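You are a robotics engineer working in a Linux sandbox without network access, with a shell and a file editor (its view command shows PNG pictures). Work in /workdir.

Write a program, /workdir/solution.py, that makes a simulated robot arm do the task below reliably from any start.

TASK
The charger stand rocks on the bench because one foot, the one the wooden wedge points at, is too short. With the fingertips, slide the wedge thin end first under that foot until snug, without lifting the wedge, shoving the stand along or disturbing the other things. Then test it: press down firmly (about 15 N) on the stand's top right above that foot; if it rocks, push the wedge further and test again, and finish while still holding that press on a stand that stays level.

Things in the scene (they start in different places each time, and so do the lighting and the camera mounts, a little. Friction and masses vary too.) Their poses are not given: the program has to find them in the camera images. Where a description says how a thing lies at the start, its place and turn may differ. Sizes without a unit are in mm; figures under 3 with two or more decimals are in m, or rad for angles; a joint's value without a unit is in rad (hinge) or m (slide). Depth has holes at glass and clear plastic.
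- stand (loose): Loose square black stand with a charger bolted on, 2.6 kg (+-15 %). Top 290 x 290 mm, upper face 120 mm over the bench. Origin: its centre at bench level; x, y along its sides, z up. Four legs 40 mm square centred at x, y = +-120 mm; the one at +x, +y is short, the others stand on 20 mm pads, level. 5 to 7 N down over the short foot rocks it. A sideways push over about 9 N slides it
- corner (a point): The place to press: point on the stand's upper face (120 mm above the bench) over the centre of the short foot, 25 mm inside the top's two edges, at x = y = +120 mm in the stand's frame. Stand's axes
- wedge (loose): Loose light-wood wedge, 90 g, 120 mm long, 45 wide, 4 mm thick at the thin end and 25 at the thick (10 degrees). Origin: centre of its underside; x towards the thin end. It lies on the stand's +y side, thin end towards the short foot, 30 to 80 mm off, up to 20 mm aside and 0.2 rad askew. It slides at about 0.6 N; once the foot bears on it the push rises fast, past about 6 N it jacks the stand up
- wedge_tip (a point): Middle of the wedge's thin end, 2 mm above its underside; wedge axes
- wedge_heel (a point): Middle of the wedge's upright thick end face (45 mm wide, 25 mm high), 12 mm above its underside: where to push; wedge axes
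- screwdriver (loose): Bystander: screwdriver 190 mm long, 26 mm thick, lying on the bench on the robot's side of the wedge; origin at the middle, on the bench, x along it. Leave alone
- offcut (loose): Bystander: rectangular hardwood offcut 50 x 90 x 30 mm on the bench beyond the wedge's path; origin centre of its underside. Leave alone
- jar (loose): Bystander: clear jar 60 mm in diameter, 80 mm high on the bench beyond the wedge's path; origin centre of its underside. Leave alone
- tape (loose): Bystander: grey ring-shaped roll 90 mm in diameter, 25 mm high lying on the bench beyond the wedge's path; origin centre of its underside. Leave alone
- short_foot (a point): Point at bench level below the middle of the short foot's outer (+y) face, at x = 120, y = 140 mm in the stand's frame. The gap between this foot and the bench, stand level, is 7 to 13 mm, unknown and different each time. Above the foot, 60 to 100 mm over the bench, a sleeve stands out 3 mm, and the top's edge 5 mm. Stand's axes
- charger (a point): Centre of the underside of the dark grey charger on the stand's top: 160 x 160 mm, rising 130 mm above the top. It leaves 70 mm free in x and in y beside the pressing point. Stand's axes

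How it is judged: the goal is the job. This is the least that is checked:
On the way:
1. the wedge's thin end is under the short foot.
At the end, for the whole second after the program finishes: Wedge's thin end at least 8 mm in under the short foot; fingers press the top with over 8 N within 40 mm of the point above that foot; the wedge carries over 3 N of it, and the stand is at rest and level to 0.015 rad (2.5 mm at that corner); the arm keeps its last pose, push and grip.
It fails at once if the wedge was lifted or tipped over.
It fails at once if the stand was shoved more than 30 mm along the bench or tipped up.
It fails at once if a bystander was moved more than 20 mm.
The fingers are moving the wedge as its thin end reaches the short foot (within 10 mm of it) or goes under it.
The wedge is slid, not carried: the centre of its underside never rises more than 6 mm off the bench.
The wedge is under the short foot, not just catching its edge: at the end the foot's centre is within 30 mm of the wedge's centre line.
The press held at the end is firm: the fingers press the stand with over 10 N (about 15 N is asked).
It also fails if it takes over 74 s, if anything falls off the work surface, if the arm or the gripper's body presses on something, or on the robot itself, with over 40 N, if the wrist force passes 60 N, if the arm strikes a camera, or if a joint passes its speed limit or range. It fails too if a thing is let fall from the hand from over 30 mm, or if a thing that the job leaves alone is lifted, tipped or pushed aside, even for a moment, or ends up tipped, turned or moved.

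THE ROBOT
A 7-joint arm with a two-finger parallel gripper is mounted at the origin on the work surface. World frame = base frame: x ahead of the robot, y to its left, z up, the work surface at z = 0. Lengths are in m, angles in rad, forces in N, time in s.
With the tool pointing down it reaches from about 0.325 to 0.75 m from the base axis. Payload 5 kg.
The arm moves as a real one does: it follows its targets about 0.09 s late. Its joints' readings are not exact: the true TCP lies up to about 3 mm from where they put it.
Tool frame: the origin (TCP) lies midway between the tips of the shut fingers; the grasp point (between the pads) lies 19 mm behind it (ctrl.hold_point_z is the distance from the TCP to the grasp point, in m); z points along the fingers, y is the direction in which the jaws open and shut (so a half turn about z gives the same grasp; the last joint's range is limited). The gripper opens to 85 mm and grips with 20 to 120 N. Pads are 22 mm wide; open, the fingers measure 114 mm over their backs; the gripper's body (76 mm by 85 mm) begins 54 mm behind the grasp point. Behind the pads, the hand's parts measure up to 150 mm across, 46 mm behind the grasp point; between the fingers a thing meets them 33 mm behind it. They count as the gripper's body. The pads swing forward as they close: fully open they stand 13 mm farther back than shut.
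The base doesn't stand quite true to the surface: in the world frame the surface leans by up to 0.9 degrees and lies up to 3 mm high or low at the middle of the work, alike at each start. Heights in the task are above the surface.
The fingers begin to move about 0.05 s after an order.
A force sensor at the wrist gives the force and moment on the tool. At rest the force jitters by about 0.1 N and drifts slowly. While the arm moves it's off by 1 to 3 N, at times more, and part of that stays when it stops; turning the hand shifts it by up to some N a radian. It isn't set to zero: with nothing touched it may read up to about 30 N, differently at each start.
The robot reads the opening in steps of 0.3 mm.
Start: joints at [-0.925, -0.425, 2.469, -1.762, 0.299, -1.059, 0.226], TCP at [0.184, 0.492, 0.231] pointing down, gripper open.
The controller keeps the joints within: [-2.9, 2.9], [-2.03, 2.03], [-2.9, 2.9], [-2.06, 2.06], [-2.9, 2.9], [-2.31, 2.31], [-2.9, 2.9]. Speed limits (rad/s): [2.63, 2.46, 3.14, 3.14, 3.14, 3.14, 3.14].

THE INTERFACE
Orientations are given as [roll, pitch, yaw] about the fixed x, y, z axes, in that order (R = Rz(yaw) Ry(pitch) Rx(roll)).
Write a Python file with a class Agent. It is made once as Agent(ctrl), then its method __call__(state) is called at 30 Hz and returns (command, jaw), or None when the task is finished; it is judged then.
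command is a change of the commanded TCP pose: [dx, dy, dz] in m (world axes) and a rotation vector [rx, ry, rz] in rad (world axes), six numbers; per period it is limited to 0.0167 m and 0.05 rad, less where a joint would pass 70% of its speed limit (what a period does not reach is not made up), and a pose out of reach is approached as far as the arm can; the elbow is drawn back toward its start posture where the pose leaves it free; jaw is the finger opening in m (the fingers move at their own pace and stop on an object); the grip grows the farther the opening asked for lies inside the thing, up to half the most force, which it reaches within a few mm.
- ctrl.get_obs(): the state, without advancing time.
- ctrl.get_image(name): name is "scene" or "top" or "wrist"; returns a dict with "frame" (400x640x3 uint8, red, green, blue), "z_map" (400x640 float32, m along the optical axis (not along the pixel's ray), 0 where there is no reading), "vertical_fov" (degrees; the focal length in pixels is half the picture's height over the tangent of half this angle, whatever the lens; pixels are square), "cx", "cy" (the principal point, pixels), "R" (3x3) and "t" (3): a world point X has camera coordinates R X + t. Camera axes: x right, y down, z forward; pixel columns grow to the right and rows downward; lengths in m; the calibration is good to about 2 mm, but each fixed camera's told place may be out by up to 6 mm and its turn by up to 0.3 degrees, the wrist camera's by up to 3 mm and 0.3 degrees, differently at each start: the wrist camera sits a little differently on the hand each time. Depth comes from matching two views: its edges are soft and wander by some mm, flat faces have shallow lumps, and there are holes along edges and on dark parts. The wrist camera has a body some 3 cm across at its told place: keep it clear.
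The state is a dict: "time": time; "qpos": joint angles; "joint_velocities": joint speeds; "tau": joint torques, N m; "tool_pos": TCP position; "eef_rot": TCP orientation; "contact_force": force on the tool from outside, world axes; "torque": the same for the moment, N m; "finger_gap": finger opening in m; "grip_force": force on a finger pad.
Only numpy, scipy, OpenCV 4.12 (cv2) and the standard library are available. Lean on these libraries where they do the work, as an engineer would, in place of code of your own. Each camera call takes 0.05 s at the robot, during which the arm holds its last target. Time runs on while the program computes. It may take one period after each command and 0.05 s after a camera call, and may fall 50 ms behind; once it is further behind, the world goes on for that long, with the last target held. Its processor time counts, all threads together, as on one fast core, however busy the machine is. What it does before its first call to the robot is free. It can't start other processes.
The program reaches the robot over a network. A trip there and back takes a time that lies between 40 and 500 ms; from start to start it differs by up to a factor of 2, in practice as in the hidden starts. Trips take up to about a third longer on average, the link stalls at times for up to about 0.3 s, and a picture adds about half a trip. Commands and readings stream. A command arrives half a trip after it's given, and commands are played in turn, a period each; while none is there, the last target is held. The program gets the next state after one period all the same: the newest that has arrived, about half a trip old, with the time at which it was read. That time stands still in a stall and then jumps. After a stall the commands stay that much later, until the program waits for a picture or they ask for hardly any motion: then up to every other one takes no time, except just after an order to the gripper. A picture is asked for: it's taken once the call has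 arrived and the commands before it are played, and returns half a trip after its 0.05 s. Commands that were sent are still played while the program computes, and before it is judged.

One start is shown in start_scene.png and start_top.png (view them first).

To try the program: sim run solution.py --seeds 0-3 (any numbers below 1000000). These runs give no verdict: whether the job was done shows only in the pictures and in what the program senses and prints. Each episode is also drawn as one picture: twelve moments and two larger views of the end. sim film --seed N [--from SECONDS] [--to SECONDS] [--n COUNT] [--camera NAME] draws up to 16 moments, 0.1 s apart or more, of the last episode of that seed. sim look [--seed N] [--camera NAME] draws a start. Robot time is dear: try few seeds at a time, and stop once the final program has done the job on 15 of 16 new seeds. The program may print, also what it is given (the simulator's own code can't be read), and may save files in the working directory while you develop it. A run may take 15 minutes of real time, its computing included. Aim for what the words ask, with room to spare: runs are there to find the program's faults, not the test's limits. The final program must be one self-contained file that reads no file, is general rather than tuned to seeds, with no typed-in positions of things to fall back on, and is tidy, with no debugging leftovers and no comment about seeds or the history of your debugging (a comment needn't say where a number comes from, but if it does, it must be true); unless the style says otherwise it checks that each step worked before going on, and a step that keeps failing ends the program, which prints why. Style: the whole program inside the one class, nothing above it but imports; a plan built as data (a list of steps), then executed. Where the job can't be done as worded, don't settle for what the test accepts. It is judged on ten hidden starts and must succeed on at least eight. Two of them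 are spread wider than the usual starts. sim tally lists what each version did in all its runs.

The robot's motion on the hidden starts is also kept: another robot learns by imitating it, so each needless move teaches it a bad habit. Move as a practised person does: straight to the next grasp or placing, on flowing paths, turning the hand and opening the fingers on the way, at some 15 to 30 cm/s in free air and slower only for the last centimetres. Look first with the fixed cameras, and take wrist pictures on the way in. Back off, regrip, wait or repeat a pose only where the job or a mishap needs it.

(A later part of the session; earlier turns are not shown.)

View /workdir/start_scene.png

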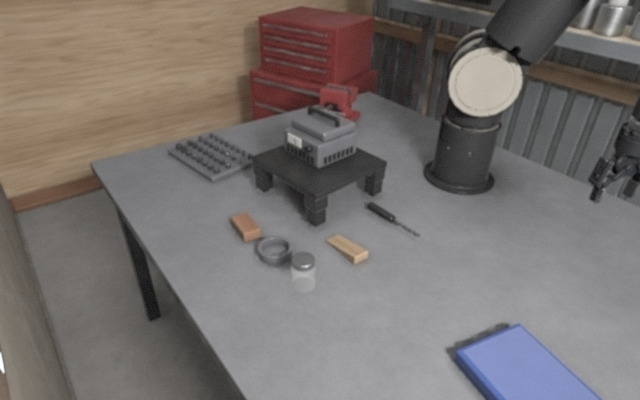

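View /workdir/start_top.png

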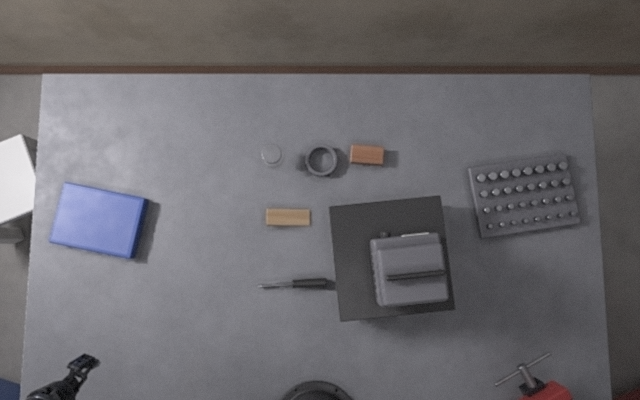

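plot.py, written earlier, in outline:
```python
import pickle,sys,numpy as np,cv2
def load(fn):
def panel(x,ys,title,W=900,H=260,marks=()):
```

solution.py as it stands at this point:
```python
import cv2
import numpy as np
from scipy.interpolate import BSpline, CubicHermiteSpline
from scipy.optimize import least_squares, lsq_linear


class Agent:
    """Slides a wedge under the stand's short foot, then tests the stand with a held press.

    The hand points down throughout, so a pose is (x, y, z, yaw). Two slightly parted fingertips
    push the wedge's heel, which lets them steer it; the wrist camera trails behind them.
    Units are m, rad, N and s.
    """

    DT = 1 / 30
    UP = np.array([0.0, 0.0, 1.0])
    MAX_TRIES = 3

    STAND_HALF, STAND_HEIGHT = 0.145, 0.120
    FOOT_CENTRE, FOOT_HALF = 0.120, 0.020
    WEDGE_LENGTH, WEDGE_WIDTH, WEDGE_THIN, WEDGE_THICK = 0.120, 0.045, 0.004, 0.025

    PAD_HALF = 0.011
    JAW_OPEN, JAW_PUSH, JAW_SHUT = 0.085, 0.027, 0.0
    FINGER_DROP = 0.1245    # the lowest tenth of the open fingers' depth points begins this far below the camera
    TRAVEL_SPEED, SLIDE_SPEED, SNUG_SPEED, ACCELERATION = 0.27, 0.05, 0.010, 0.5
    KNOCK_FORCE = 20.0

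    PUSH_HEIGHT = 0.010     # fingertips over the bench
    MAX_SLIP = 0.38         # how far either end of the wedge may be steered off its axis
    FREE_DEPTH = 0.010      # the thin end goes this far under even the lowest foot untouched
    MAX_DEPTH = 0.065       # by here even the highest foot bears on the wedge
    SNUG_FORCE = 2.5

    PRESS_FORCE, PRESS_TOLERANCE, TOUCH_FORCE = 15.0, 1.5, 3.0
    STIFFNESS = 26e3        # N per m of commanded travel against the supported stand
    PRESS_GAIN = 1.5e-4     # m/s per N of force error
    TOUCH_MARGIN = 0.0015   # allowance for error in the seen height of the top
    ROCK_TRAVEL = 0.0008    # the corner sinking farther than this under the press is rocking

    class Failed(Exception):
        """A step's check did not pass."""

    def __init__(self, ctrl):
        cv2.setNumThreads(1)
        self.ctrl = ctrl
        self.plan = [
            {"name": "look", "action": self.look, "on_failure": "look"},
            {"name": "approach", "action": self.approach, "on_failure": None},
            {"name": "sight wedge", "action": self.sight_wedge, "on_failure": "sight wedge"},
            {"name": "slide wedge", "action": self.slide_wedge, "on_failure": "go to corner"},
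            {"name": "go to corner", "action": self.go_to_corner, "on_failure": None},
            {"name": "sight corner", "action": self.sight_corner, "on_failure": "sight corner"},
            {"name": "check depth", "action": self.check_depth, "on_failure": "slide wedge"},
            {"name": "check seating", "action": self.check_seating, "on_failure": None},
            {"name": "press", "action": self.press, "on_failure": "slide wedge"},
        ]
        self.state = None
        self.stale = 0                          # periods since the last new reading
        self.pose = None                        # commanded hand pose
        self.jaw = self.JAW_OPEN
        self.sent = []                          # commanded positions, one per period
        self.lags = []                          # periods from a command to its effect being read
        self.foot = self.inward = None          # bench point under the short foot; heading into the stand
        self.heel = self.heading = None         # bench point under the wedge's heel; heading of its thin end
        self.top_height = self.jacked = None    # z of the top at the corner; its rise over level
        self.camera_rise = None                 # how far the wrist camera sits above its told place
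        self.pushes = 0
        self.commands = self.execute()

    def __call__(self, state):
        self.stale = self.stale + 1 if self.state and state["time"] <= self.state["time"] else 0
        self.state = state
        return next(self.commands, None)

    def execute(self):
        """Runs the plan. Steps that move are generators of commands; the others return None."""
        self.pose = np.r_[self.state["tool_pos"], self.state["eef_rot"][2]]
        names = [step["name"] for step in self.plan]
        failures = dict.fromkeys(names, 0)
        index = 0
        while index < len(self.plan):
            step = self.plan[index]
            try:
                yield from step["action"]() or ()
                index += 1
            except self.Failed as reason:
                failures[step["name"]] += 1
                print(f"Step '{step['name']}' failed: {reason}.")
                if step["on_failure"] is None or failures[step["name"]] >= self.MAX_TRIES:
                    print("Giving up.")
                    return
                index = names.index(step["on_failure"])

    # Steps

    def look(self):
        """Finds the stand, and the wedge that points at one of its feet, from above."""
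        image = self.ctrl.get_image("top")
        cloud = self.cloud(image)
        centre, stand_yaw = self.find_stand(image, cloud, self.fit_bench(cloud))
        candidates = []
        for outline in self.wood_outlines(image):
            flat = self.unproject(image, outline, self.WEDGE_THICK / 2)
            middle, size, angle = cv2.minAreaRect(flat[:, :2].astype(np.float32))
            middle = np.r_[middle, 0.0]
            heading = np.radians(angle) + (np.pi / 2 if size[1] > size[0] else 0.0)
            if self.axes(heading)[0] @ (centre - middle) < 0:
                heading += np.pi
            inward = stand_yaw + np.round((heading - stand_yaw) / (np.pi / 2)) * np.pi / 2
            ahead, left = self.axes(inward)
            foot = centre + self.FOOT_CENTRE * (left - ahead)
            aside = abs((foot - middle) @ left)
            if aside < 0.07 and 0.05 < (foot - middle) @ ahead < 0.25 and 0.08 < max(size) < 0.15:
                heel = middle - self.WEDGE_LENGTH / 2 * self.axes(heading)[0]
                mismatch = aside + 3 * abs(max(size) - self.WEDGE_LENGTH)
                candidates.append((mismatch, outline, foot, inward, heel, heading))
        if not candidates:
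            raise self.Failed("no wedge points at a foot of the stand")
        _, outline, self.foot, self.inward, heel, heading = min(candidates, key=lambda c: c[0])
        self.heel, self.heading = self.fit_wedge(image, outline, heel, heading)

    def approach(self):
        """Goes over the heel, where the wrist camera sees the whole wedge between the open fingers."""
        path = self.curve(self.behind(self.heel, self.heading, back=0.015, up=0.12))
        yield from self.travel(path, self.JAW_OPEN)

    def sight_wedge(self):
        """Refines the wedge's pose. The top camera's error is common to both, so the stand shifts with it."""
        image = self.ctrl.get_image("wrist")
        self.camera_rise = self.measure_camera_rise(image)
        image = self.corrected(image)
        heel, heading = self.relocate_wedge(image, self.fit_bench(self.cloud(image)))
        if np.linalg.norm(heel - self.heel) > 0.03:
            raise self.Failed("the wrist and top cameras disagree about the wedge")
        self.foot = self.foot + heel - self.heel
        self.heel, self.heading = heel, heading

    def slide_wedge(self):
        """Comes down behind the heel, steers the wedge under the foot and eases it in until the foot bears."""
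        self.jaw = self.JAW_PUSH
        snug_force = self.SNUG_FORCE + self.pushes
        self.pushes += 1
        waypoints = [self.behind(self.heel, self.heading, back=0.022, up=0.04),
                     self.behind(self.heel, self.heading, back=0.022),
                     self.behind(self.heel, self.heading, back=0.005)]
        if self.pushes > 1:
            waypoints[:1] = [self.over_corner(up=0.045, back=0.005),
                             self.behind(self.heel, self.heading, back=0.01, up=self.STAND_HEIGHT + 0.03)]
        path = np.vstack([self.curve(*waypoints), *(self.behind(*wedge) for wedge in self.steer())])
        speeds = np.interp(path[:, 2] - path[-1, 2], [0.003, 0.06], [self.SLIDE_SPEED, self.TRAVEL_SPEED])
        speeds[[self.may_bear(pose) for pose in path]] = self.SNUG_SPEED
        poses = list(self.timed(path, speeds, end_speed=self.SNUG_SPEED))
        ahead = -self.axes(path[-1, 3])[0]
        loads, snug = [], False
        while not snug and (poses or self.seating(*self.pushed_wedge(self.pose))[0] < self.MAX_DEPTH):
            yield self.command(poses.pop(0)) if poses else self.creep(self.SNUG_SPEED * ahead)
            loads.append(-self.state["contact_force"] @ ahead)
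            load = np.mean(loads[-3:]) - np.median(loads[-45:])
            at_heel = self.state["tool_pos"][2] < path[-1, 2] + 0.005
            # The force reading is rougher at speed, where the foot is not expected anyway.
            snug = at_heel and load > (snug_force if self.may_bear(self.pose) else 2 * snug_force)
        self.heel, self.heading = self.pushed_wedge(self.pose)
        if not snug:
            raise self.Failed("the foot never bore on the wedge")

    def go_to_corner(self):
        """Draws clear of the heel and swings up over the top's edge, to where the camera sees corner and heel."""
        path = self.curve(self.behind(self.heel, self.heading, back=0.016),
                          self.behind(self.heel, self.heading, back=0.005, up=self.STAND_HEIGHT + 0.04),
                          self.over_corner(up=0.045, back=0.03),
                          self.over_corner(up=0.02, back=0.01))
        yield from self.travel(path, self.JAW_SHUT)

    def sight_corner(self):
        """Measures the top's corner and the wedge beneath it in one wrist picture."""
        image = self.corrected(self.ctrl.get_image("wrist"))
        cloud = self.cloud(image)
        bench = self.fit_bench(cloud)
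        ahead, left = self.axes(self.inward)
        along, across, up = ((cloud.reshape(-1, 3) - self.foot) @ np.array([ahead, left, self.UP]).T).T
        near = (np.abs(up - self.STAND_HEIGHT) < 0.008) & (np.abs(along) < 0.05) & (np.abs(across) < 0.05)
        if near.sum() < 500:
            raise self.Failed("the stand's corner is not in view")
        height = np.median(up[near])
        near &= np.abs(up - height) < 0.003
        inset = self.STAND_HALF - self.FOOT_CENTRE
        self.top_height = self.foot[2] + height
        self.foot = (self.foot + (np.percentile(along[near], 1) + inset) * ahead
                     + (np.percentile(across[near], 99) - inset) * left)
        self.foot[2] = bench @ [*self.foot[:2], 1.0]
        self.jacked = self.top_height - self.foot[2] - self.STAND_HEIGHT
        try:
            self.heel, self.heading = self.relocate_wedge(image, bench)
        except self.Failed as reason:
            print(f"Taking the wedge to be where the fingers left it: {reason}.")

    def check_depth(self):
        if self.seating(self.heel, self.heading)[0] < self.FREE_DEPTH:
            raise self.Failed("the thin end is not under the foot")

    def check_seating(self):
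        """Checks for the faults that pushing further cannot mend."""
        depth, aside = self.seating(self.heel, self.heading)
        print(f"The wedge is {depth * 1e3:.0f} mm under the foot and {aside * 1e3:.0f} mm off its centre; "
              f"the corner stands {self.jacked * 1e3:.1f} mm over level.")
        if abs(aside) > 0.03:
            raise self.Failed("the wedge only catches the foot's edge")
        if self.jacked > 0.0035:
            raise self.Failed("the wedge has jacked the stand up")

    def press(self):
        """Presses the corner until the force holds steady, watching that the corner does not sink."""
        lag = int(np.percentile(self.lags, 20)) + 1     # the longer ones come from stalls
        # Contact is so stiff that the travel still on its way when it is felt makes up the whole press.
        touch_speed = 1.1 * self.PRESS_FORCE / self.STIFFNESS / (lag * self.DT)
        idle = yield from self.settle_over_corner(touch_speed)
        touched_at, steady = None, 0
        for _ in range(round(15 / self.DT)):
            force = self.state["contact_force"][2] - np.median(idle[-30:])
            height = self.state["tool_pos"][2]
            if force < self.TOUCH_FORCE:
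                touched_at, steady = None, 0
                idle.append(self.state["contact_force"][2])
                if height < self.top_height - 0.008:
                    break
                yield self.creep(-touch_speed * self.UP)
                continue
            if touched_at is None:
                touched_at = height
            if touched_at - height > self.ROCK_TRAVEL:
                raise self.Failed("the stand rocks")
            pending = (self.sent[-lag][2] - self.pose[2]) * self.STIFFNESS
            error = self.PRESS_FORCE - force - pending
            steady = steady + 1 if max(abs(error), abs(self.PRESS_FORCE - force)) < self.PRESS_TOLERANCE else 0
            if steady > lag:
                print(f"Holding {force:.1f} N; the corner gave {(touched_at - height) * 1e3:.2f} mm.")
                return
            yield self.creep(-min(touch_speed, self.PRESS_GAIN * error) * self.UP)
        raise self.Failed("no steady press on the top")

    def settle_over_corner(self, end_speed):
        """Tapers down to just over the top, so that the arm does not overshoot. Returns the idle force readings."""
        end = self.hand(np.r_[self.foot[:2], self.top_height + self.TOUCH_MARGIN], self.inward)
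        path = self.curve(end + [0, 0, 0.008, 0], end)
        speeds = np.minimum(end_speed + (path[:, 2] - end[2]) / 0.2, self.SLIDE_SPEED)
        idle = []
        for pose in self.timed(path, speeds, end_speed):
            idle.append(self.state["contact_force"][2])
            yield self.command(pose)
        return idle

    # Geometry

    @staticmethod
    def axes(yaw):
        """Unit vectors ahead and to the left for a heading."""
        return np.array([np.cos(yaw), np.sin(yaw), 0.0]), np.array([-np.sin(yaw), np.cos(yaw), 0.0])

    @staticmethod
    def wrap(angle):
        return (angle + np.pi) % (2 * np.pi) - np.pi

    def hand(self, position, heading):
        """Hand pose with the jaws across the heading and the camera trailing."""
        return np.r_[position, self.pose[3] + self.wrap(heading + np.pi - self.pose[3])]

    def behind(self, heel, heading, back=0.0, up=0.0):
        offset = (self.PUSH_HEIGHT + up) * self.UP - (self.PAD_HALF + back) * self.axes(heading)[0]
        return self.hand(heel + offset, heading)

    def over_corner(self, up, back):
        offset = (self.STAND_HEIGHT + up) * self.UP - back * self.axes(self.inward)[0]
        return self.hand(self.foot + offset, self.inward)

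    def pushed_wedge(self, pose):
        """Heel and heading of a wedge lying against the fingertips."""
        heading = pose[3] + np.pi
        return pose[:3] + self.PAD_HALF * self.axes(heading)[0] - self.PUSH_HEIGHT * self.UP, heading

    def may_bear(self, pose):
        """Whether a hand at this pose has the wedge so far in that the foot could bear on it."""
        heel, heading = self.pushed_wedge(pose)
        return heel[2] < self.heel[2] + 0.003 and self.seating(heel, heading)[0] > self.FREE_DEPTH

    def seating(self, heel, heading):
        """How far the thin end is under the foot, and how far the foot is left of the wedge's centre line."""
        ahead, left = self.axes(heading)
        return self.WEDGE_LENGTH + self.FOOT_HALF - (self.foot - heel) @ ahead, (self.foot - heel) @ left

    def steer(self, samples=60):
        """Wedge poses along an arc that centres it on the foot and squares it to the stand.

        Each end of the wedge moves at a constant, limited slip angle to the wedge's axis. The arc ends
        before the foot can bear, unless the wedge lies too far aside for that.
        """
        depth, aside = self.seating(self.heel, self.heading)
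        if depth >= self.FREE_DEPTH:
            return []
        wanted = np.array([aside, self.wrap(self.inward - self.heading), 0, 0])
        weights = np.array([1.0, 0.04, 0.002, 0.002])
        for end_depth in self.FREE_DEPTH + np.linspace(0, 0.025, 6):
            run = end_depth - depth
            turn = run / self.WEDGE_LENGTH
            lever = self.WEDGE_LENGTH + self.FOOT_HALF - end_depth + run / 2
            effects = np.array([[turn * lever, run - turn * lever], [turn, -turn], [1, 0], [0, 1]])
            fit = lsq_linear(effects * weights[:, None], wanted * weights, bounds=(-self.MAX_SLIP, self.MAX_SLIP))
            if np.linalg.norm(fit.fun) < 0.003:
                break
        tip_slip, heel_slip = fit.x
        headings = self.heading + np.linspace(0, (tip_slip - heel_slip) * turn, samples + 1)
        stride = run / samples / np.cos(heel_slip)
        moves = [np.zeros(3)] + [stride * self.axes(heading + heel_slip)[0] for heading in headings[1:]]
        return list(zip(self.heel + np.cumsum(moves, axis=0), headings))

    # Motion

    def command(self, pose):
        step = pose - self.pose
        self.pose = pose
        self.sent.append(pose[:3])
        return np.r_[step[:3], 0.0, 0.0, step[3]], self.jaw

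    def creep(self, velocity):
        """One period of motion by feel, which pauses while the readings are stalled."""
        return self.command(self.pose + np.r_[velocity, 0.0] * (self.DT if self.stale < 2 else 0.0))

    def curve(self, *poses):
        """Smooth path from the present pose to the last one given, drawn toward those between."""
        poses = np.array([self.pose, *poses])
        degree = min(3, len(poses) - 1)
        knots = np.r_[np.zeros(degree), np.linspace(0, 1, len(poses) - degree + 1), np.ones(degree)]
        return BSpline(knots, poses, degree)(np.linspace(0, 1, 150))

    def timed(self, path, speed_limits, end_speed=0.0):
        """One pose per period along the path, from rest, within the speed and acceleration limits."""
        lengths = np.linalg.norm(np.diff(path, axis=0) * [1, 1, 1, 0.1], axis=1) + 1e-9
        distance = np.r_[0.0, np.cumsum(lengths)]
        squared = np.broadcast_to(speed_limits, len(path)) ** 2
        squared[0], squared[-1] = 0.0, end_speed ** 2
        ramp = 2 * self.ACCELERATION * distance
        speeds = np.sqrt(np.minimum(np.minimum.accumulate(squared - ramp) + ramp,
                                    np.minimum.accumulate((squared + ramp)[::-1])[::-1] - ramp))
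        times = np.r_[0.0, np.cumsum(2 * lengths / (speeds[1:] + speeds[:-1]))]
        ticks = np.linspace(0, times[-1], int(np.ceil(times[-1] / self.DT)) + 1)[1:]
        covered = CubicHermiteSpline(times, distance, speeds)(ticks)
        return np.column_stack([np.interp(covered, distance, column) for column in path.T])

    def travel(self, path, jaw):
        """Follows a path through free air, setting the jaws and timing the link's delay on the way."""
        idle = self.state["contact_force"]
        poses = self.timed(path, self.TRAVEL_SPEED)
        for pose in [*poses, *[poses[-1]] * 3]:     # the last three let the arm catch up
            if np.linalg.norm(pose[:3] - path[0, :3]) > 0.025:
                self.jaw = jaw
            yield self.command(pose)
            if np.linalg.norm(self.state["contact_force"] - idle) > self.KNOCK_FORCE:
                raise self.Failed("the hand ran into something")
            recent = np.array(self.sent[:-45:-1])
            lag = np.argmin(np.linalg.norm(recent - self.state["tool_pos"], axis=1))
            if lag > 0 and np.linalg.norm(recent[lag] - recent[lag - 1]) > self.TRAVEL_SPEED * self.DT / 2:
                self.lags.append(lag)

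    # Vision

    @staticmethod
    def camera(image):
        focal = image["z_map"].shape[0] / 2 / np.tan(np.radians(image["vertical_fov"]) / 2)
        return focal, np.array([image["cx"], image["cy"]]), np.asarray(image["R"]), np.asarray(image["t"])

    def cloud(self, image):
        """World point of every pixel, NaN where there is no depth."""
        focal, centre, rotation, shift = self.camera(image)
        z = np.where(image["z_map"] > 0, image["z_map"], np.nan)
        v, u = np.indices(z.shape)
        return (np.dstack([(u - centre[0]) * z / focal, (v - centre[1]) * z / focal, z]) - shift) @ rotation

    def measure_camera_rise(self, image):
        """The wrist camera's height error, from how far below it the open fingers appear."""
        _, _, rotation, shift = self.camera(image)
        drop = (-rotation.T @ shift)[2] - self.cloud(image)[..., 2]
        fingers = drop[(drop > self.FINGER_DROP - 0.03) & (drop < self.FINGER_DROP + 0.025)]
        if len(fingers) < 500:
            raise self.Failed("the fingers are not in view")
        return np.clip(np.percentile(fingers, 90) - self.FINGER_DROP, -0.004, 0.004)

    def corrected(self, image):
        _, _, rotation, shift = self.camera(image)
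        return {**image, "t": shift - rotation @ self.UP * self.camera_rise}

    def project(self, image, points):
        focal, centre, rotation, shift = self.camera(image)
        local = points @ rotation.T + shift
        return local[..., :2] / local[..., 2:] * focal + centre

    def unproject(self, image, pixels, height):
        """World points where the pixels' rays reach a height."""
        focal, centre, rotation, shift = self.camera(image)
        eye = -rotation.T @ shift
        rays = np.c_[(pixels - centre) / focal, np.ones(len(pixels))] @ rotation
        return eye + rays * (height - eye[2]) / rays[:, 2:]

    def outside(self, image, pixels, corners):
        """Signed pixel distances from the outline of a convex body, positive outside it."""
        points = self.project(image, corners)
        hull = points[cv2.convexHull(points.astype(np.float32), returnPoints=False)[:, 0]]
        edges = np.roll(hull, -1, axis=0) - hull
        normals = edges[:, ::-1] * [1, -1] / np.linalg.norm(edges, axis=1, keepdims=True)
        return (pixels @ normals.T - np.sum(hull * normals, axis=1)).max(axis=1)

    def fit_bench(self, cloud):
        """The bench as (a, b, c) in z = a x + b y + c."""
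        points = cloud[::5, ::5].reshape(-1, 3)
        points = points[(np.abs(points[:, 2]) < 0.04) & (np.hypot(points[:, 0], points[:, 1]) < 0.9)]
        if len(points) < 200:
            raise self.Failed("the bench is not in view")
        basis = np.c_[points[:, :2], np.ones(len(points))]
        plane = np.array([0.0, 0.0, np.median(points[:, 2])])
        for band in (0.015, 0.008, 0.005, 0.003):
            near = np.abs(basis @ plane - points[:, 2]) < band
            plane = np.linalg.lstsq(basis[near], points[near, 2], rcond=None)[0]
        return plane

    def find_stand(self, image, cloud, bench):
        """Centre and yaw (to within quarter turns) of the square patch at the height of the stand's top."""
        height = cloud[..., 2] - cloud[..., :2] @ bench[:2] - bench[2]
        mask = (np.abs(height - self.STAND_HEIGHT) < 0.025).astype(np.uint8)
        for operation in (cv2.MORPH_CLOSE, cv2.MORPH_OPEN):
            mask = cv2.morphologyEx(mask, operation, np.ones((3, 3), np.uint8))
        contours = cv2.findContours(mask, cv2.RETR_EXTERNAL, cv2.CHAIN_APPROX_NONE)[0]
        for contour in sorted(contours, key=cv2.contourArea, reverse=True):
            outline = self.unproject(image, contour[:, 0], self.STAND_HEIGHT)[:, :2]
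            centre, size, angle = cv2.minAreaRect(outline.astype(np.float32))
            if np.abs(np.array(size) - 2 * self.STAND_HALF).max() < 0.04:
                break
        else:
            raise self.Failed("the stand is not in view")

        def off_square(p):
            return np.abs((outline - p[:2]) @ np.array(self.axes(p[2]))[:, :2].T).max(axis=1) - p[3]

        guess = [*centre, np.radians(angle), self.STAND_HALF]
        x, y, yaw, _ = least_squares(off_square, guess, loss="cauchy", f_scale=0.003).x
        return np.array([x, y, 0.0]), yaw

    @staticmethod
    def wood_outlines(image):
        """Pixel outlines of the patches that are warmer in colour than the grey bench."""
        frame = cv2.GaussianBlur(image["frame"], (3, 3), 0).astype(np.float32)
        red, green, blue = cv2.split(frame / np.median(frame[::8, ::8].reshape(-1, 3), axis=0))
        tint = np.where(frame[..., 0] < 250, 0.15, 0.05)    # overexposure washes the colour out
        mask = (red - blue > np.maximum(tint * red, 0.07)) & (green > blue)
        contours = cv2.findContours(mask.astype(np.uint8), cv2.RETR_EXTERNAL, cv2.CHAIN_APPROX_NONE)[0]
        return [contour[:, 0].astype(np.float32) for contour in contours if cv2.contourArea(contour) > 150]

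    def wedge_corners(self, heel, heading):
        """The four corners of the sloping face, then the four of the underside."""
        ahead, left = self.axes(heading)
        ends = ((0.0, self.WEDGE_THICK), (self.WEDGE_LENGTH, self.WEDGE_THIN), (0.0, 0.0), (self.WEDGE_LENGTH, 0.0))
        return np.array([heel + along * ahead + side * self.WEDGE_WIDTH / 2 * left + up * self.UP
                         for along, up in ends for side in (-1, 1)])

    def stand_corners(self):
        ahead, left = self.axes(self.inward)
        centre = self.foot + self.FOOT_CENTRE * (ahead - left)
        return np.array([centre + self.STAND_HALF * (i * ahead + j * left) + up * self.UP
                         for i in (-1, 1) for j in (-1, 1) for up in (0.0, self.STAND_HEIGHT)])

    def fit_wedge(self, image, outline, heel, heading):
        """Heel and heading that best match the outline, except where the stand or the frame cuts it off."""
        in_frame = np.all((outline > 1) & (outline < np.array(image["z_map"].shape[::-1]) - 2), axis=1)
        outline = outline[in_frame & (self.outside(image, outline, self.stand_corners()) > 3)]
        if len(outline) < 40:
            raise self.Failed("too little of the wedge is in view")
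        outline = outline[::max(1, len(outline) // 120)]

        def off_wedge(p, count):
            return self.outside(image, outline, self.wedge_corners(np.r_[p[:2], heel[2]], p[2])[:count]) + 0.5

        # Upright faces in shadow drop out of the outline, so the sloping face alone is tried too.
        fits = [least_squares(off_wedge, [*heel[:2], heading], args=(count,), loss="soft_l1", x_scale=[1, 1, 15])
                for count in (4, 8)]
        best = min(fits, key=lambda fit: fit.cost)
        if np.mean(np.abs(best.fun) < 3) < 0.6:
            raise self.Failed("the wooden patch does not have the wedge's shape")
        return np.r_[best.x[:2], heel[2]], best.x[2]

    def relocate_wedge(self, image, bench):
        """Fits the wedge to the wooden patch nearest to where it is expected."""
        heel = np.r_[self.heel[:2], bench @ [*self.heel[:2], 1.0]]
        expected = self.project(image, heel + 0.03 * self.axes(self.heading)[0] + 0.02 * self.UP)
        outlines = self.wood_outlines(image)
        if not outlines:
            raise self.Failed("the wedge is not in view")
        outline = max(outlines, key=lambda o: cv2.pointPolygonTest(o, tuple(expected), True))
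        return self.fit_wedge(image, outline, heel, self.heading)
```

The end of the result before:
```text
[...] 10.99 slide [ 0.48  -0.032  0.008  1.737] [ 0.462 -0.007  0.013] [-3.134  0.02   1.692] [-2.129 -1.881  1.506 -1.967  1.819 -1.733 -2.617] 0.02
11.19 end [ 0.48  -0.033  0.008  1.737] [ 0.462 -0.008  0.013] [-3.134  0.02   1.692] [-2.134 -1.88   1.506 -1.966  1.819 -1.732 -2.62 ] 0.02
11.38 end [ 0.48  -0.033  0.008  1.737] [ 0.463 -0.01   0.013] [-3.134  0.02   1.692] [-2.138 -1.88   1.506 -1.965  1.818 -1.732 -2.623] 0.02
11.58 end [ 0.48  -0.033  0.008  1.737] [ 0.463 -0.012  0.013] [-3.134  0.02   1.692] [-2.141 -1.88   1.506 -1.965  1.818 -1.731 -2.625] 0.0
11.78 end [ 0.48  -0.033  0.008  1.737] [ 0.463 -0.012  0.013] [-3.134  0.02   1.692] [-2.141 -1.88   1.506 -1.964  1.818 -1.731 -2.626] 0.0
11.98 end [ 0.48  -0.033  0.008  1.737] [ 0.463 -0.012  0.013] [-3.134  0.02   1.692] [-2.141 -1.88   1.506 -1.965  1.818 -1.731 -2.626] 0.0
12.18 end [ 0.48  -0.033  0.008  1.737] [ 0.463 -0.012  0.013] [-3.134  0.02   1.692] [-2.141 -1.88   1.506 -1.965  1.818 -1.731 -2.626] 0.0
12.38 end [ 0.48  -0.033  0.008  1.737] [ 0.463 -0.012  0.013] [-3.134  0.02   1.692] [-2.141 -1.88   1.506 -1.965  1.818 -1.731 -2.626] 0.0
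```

```bash
cd /workdir; mv data/r_* old/; cat > kin.py <<'E'
import glob,numpy as np,pickle
from plot import load
from scipy.spatial.transform import Rotation as Ro
from scipy.optimize import least_squares
np.set_printoptions(precision=4,suppress=True,linewidth=170)
AX=None
def fk(q,p,ax):
    R=np.tile(np.eye(3),(len(q),1,1));x=np.zeros((len(q),3));J=[]
    for i in range(7):
        x=x+R@p[3*i:3*i+3];J.append((x.copy(),R@ax[i]));R=R@Ro.from_rotvec(q[:,i:i+1]*ax[i]).as_matrix()
    return x+R@p[21:24],R@Ro.from_rotvec(p[24:27]).as_matrix(),J
if __name__=='__main__':
    O=[load(f) for f in glob.glob('old/r_*')];q=np.vstack([o['qpos'][::12] for o in O]);P=np.vstack([o['tool_pos'][::12] for o in O]);R=Ro.from_euler('xyz',np.vstack([o['eef_rot'][::12] for o in O])).as_matrix()
    import itertools
    best=[]
    for s in itertools.product((1,-1),repeat=6):
        ax=np.array([[0,0,1],[0,s[0],0],[0,0,s[1]],[0,s[2],0],[0,0,s[3]],[0,s[4],0],[0,0,s[5]]],float)
        M=Ro.from_matrix(fk(q,np.zeros(27),ax)[1].transpose(0,2,1)@R);m=M.mean();best.append(((m.inv()*M).magnitude().mean(),s,ax,m.as_rotvec()))
    best.sort(key=lambda b:b[0]);print([(round(b[0],4),b[1]) for b in best[:4]]);_,_,ax,rv=best[0]
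    f=least_squares(lambda p:np.r_[(fk(q,np.r_[p,rv],ax)[0]-P).ravel(),1e-3*p],np.zeros(24));print(np.abs(f.fun).max(),f.x.reshape(-1,3),rv)
    pickle.dump((np.r_[f.x,rv],ax),open('kin.pkl','wb'))
E
python3 kin.py
```

```text
[(np.float64(0.0), (1, 1, -1, 1, -1, 1)), (np.float64(0.0056), (-1, 1, 1, 1, 1, 1)), (np.float64(0.3048), (1, -1, -1, -1, -1, 1)), (np.float64(0.305), (-1, -1, 1, -1, 1, 1))]
0.0002105897463156158 [[-0.     -0.      0.1813]
 [ 0.      0.0552  0.1813]
 [-0.      0.0552  0.2106]
 [-0.     -0.0478  0.2106]
 [-0.     -0.0478  0.1701]
 [ 0.     -0.0346  0.1701]
 [-0.     -0.0346  0.1864]
 [-0.     -0.      0.1864]] [-0.      0.     -3.1414]
```

```bash
cd /workdir; cat > emu.py <<'E'
import numpy as np,pickle,glob
from kin import fk,Ro
from plot import load
p,ax=pickle.load(open('kin.pkl','rb'));q0=np.array([-0.925,-0.425,2.469,-1.762,0.299,-1.059,0.226])
def track(poses,k=.5):
    q=q0.copy();Q=[]
    for P in poses:
        Rt=Ro.from_euler('xyz',P[3:]).as_matrix()
        for it in range(2):
            x,R,Js=fk(q[None],p,ax);J=np.array([np.r_[np.cross(a[0],x[0]-o[0]),a[0]] for o,a in Js]).T
            e=np.r_[P[:3]-x[0],Ro.from_matrix(Rt@R[0].T).as_rotvec()];Ji=np.linalg.pinv(J)
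            q=q+Ji@e+(it==0)*(np.eye(7)-Ji@J)@(q0-q)*k/30
        Q.append(q)
    return np.array(Q)
if __name__=='__main__':
    np.set_printoptions(precision=3,suppress=True,linewidth=170)
    for f in ('215176673','215183167'):
        o=load('old/r_%s.pkl'%f);c=o['cmd'];P=np.c_[c[:,:3],np.full(len(c),np.pi),np.zeros(len(c)),c[:,3]]
        for k in (.2,.4,.6,1): Q=track(P,k);print(k,np.abs(Q[:-10]-o['qpos'][10:]).mean(0))
        D=np.linalg.norm(o['tool_pos']+[0,0,.373-.3626],axis=1);print(np.c_[D,o['qpos'][:,3]][::25].T)
E
python3 emu.py
```

```text
0.2 [0.049 0.026 0.09  0.006 0.09  0.01  0.074]
0.4 [0.051 0.028 0.094 0.006 0.095 0.01  0.078]
0.6 [0.052 0.028 0.096 0.007 0.096 0.01  0.079]
1 [0.052 0.028 0.096 0.007 0.098 0.01  0.08 ]
[[ 0.578  0.564  0.58   0.662  0.671  0.661  0.661  0.657  0.654  0.657  0.63   0.621  0.621  0.621  0.621]
 [-1.763 -1.815 -1.734 -1.349 -1.294 -1.332 -1.33  -1.344 -1.359 -1.35  -1.51  -1.529 -1.531 -1.531 -1.531]]
0.2 [0.084 0.043 0.146 0.007 0.157 0.012 0.147]
0.4 [0.085 0.044 0.148 0.008 0.162 0.013 0.151]
0.6 [0.085 0.044 0.148 0.008 0.164 0.013 0.152]
1 [0.085 0.044 0.148 0.008 0.165 0.013 0.153]
[[ 0.578  0.563  0.581  0.628  0.607  0.591  0.575  0.572  0.57   0.569  0.568  0.567  0.591  0.582  0.578  0.578  0.578  0.578]
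 [-1.763 -1.82  -1.717 -1.503 -1.555 -1.628 -1.692 -1.702 -1.707 -1.711 -1.716 -1.719 -1.686 -1.703 -1.71  -1.711 -1.711 -1.711]]
```

```bash
cd /workdir; python3 - <<'E'
s=open('solution.py').read()
def rep(a,b):
    global s
    assert s.count(a)==1,a
    s=s.replace(a,b)
def span(a,b,new):
    global s
    i=s.index(a);j=s.index(b,i);s=s[:i]+new+s[j:]
rep("lsq_linear\n\n","lsq_linear\nfrom scipy.spatial.transform import Rotation\n\n")
span("    The hand points down","    Units are",'''    Two slightly parted fingertips push the wedge's heel, which lets them steer it; the wrist camera
    trails behind them. A pose is (x, y, z, roll, pitch, yaw). The hand points down, except that close
    to the robot's base it leans outward about the line of the push to keep the elbow off its limit.
''')
rep('''    PAD_HALF = 0.011
''','''    JOINT_RANGES = np.array([2.9, 2.03, 2.9, 2.06, 2.9, 2.31, 2.9])
    JOINT_SPEEDS = np.array([2.63, 2.46, 3.14, 3.14, 3.14, 3.14, 3.14])
    SHOULDER = np.array([0.0, 0.0, 0.363])
    HAND_LENGTH = 0.373     # wrist to fingertips
    MIN_SPAN = 0.53         # shoulder to wrist; a little closer and the elbow is at its limit

    PAD_HALF, FINGER_THICKNESS = 0.011, 0.008
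''')
rep("begins this far below the camera","begins this far past the camera")
rep('''        self.sent = []  ''','''        self.strained = False                   # a joint came near a limit, so motion may have been dropped
        self.sent = []  ''')
rep('''        self.camera_rise = None                 # how far the wrist camera sits above its told place
''','''        self.push_lean = self.press_lean = 0.0  # the hand's outward lean at the wedge and at the corner
        self.camera_setback = None              # how much farther up the hand the wrist camera sits than told
''')
rep('''        self.state = state
        return next''','''        self.state = state
        self.strained |= bool(np.any(np.abs(state["qpos"]) > self.JOINT_RANGES - 0.005)
                              or np.any(np.abs(state["joint_velocities"]) > 0.6 * self.JOINT_SPEEDS))
        return next''')
rep('''np.r_[self.state["tool_pos"], self.state["eef_rot"][2]]''','''self.measured_pose()''')
rep('''        self.heel, self.heading = self.fit_wedge(image, outline, heel, heading)
''','''        self.heel, self.heading = self.fit_wedge(image, outline, heel, heading)
        self.choose_leans()
''')
span('''        path = self.curve(self.behind(self.heel, self.heading, back=0.015''','''    def sight_wedge''','''        end = self.behind(self.heel, self.heading, back=0.015, up=0.12)
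        middle = (self.pose + end) / 2
        outward = np.r_[middle[:2] / np.linalg.norm(middle[:2]), np.zeros(4)]
        for bow in np.arange(0.0, 0.2, 0.01):
            path = self.curve(middle + bow * outward, end)
            if self.span(path).min() >= min(self.MIN_SPAN, self.span(end)):
                break
        yield from self.travel(path, self.JAW_OPEN)

''')
rep("self.camera_rise = self.measure_camera_rise(image)","self.camera_setback = self.measure_camera_setback(image)")
rep('''        self.heel, self.heading = heel, heading

''','''        self.heel, self.heading = heel, heading

''')
rep("ahead = -self.axes(path[-1, 3])[0]","ahead = -self.axes(path[-1, 5])[0]")
rep('''        end = self.hand(np.r_[self.foot[:2], self.top_height + self.TOUCH_MARGIN], self.inward)
        path = self.curve(end + [0, 0, 0.008, 0], end)
''','''        clearance = self.TOUCH_MARGIN + self.FINGER_THICKNESS * np.sin(self.press_lean)
        end = self.hand(np.r_[self.foot[:2], self.top_height + clearance], self.inward, self.press_lean)
        path = self.curve(end + [0, 0, 0.008, 0, 0, 0], end)
''')
span("    def hand(self","    def may_bear",'''    @staticmethod
    def pointing(poses):
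        """Direction of the fingers at one pose or many."""
        return Rotation.from_euler("xyz", poses[..., 3:]).as_matrix()[..., 2]

    def span(self, poses):
        """Distance from shoulder to wrist at one pose or many."""
        return np.linalg.norm(poses[..., :3] - self.HAND_LENGTH * self.pointing(poses) - self.SHOULDER, axis=-1)

    def choose_leans(self):
        """The least leans that keep the wrist far enough out for the push and for the press."""
        def least(position, heading):
            leans = np.linspace(0.0, 0.45, 46)
            spans = self.span(np.array([self.hand(position, heading, lean) for lean in leans]))
            return leans[np.argmax(np.minimum(spans, self.MIN_SPAN))]

        home = self.foot - self.WEDGE_LENGTH * self.axes(self.inward)[0]
        self.push_lean = max(least(self.heel, self.heading), least(home, self.inward))
        self.press_lean = least(self.foot + self.STAND_HEIGHT * self.UP, self.inward)

    def hand(self, position, heading, lean):
        """Hand pose with the jaws across the heading and the camera trailing."""
        return np.r_[position, np.pi + lean, 0.0, self.pose[5] + self.wrap(heading + np.pi - self.pose[5])]

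    def behind(self, heel, heading, back=0.0, up=0.0):
        """Pushing pose at the heel, moved back from it and drawn up along the fingers."""
        position = heel + self.PUSH_HEIGHT * self.UP - (self.PAD_HALF + back) * self.axes(heading)[0]
        pose = self.hand(position, heading, self.push_lean)
        pose[:3] -= up * self.pointing(pose)
        return pose

    def over_corner(self, up, back):
        offset = (self.STAND_HEIGHT + up) * self.UP - back * self.axes(self.inward)[0]
        return self.hand(self.foot + offset, self.inward, self.press_lean)

    def pushed_wedge(self, pose):
        """Heel and heading of a wedge lying against the fingertips."""
        heading = pose[5] + np.pi
        return pose[:3] + self.PAD_HALF * self.axes(heading)[0] - self.PUSH_HEIGHT * self.UP, heading

''')
span("    def command(self","    def creep",'''    def measured_pose(self):
        roll, pitch, yaw = self.state["eef_rot"]
        return np.r_[self.state["tool_pos"], roll % (2 * np.pi), pitch, yaw]

    def command(self, pose):
        """The command that takes the hand from its last commanded pose to this one."""
        turn = Rotation.from_euler("xyz", pose[3:]) * Rotation.from_euler("xyz", self.pose[3:]).inv()
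        step = np.r_[pose[:3] - self.pose[:3], turn.as_rotvec()]
        self.pose = pose
        self.sent.append(pose[:3])
        return step, self.jaw

''')
rep("np.r_[velocity, 0.0] *","np.r_[velocity, np.zeros(3)] *")
rep("[1, 1, 1, 0.1]","[1, 1, 1, 0.2, 0.2, 0.1]")
rep('''                self.lags.append(lag)
''','''                self.lags.append(lag)
        if self.strained:
            yield from self.catch_up()

    def catch_up(self):
        """Lets the arm come to rest, then makes up whatever motion the controller dropped."""
        target = self.pose
        for _ in range(self.MAX_TRIES):
            for _ in range(round(1.2 / self.DT)):
                yield self.command(self.pose)
            self.pose, self.strained = self.measured_pose(), False
            if np.all(np.abs(self.pose - target) < [0.002] * 3 + [0.01] * 3):
                return
            for pose in self.timed(self.curve(target), self.SLIDE_SPEED):
                yield self.command(pose)
        raise self.Failed("the arm does not reach the pose")
''')
span("    def measure_camera_rise","    def project",'''    def measure_camera_setback(self, image):
        """The wrist camera's error along the fingers, from how far ahead of it the open fingers appear."""
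        _, _, rotation, shift = self.camera(image)
        drop = (self.cloud(image) + rotation.T @ shift) @ self.pointing(self.pose)
        fingers = drop[(drop > self.FINGER_DROP - 0.03) & (drop < self.FINGER_DROP + 0.025)]
        if len(fingers) < 500:
            raise self.Failed("the fingers are not in view")
        return np.clip(np.percentile(fingers, 90) - self.FINGER_DROP, -0.004, 0.004)

    def corrected(self, image):
        """A wrist picture with the camera's setback allowed for."""
        _, _, rotation, shift = self.camera(image)
        return {**image, "t": shift + rotation @ self.pointing(self.pose) * self.camera_setback}

''')
open('solution.py','w').write(s)
E
cat > t7.py <<'E'
import numpy as np
from solution import Agent
from emu import track
np.set_printoptions(precision=2,suppress=True,linewidth=190)
for fx,fy,sy,sk in [(.48,-.12,.2,.1),(.43,-.15,.3,.2),(.43,-.15,-.3,-.2),(.43,.05,.3,0),(.43,.2,.3,.2),(.5,-.2,0,0),(.55,-.2,-.3,-.2),(.6,0,0,0),(.72,-.2,-.3,0),(.72,.2,-.3,-.2),(.4,-.1,.3,0)]:
    a=Agent(None);a.pose=np.array([.184,.491,.231,np.pi,0,1.213]);a.foot=np.array([fx,fy,0]);a.inward=-np.pi/2+sy;a.heading=a.inward+sk
    a.heel=a.foot-.13*a.axes(a.inward)[0]-.06*a.axes(a.heading)[0];a.choose_leans();a.top_height=.12;a.state=dict(contact_force=np.zeros(3),tool_pos=np.zeros(3));P=[];mx=0
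    for st in (a.approach,a.slide_wedge,a.go_to_corner,lambda:a.settle_over_corner(.002)):
        try:
            for c,j in st(): P.append(a.pose);mx=np.maximum(mx,[np.linalg.norm(c[:3]),np.linalg.norm(c[3:])])
        except a.Failed: pass
    P=np.array(P);Q=track(P)
    print((fx,fy,sy,sk),'lean',np.array([a.push_lean,a.press_lean]),'span %.3f'%a.span(P).min(),'margin',a.JOINT_RANGES-np.abs(Q).max(0),'v %.2f'%(np.abs(np.diff(Q,axis=0))*30/a.JOINT_SPEEDS).max(),mx*100)
E
python3 t7.py
```

```text
(0.48, -0.12, 0.2, 0.1) lean [0.25 0.06] span 0.531 margin [ 0.31  1.22 -0.12  0.16  2.53  1.23  1.26] v 0.32 [0.89 1.59]
(0.43, -0.15, 0.3, 0.2) lean [0.45 0.2 ] span 0.511 margin [ 0.29  1.15 -0.12  0.13  2.47  1.11  1.14] v 0.37 [0.88 1.91]
(0.43, -0.15, -0.3, -0.2) lean [0.18 0.17] span 0.527 margin [ 0.24  1.17 -0.09  0.15  2.38  1.25  1.54] v 0.30 [0.9  0.54]
(0.43, 0.05, 0.3, 0) lean [0.28 0.23] span 0.529 margin [ 0.66  1.22 -0.16  0.17  2.48  1.18  1.49] v 0.39 [0.88 1.89]
(0.43, 0.2, 0.3, 0.2) lean [0.08 0.11] span 0.522 margin [ 0.93  1.23 -0.16  0.17  2.6   1.25  1.78] v 0.44 [0.9  3.24]
(0.5, -0.2, 0, 0) lean [0.09 0.  ] span 0.532 margin [ 0.12  1.25 -0.13  0.14  2.56  1.25  1.27] v 0.27 [0.9  0.82]
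(0.55, -0.2, -0.3, -0.2) lean [0. 0.] span 0.534 margin [ 0.11  1.07 -0.05  0.13  2.52  1.25  1.53] v 0.28 [0.89 0.54]
(0.6, 0, 0, 0) lean [0. 0.] span 0.554 margin [ 0.42  1.07 -0.07  0.21  2.59  1.25  1.6 ] v 0.28 [0.9  0.63]
(0.72, -0.2, -0.3, 0) lean [0. 0.] span 0.543 margin [-0.03  0.68  0.06  0.16  2.56  0.8   1.59] v 0.40 [0.9  0.07]
(0.72, 0.2, -0.3, -0.2) lean [0. 0.] span 0.577 margin [-243.99 -100.45 -252.97 -284.06 -164.2  -102.8  -174.23] v 1078.65 [0.89 0.54]
(0.4, -0.1, 0.3, 0) lean [0.45 0.33] span 0.515 margin [ 0.41  1.2  -0.16  0.16  2.43  1.09  1.25] v 0.36 [0.9  1.64]
```

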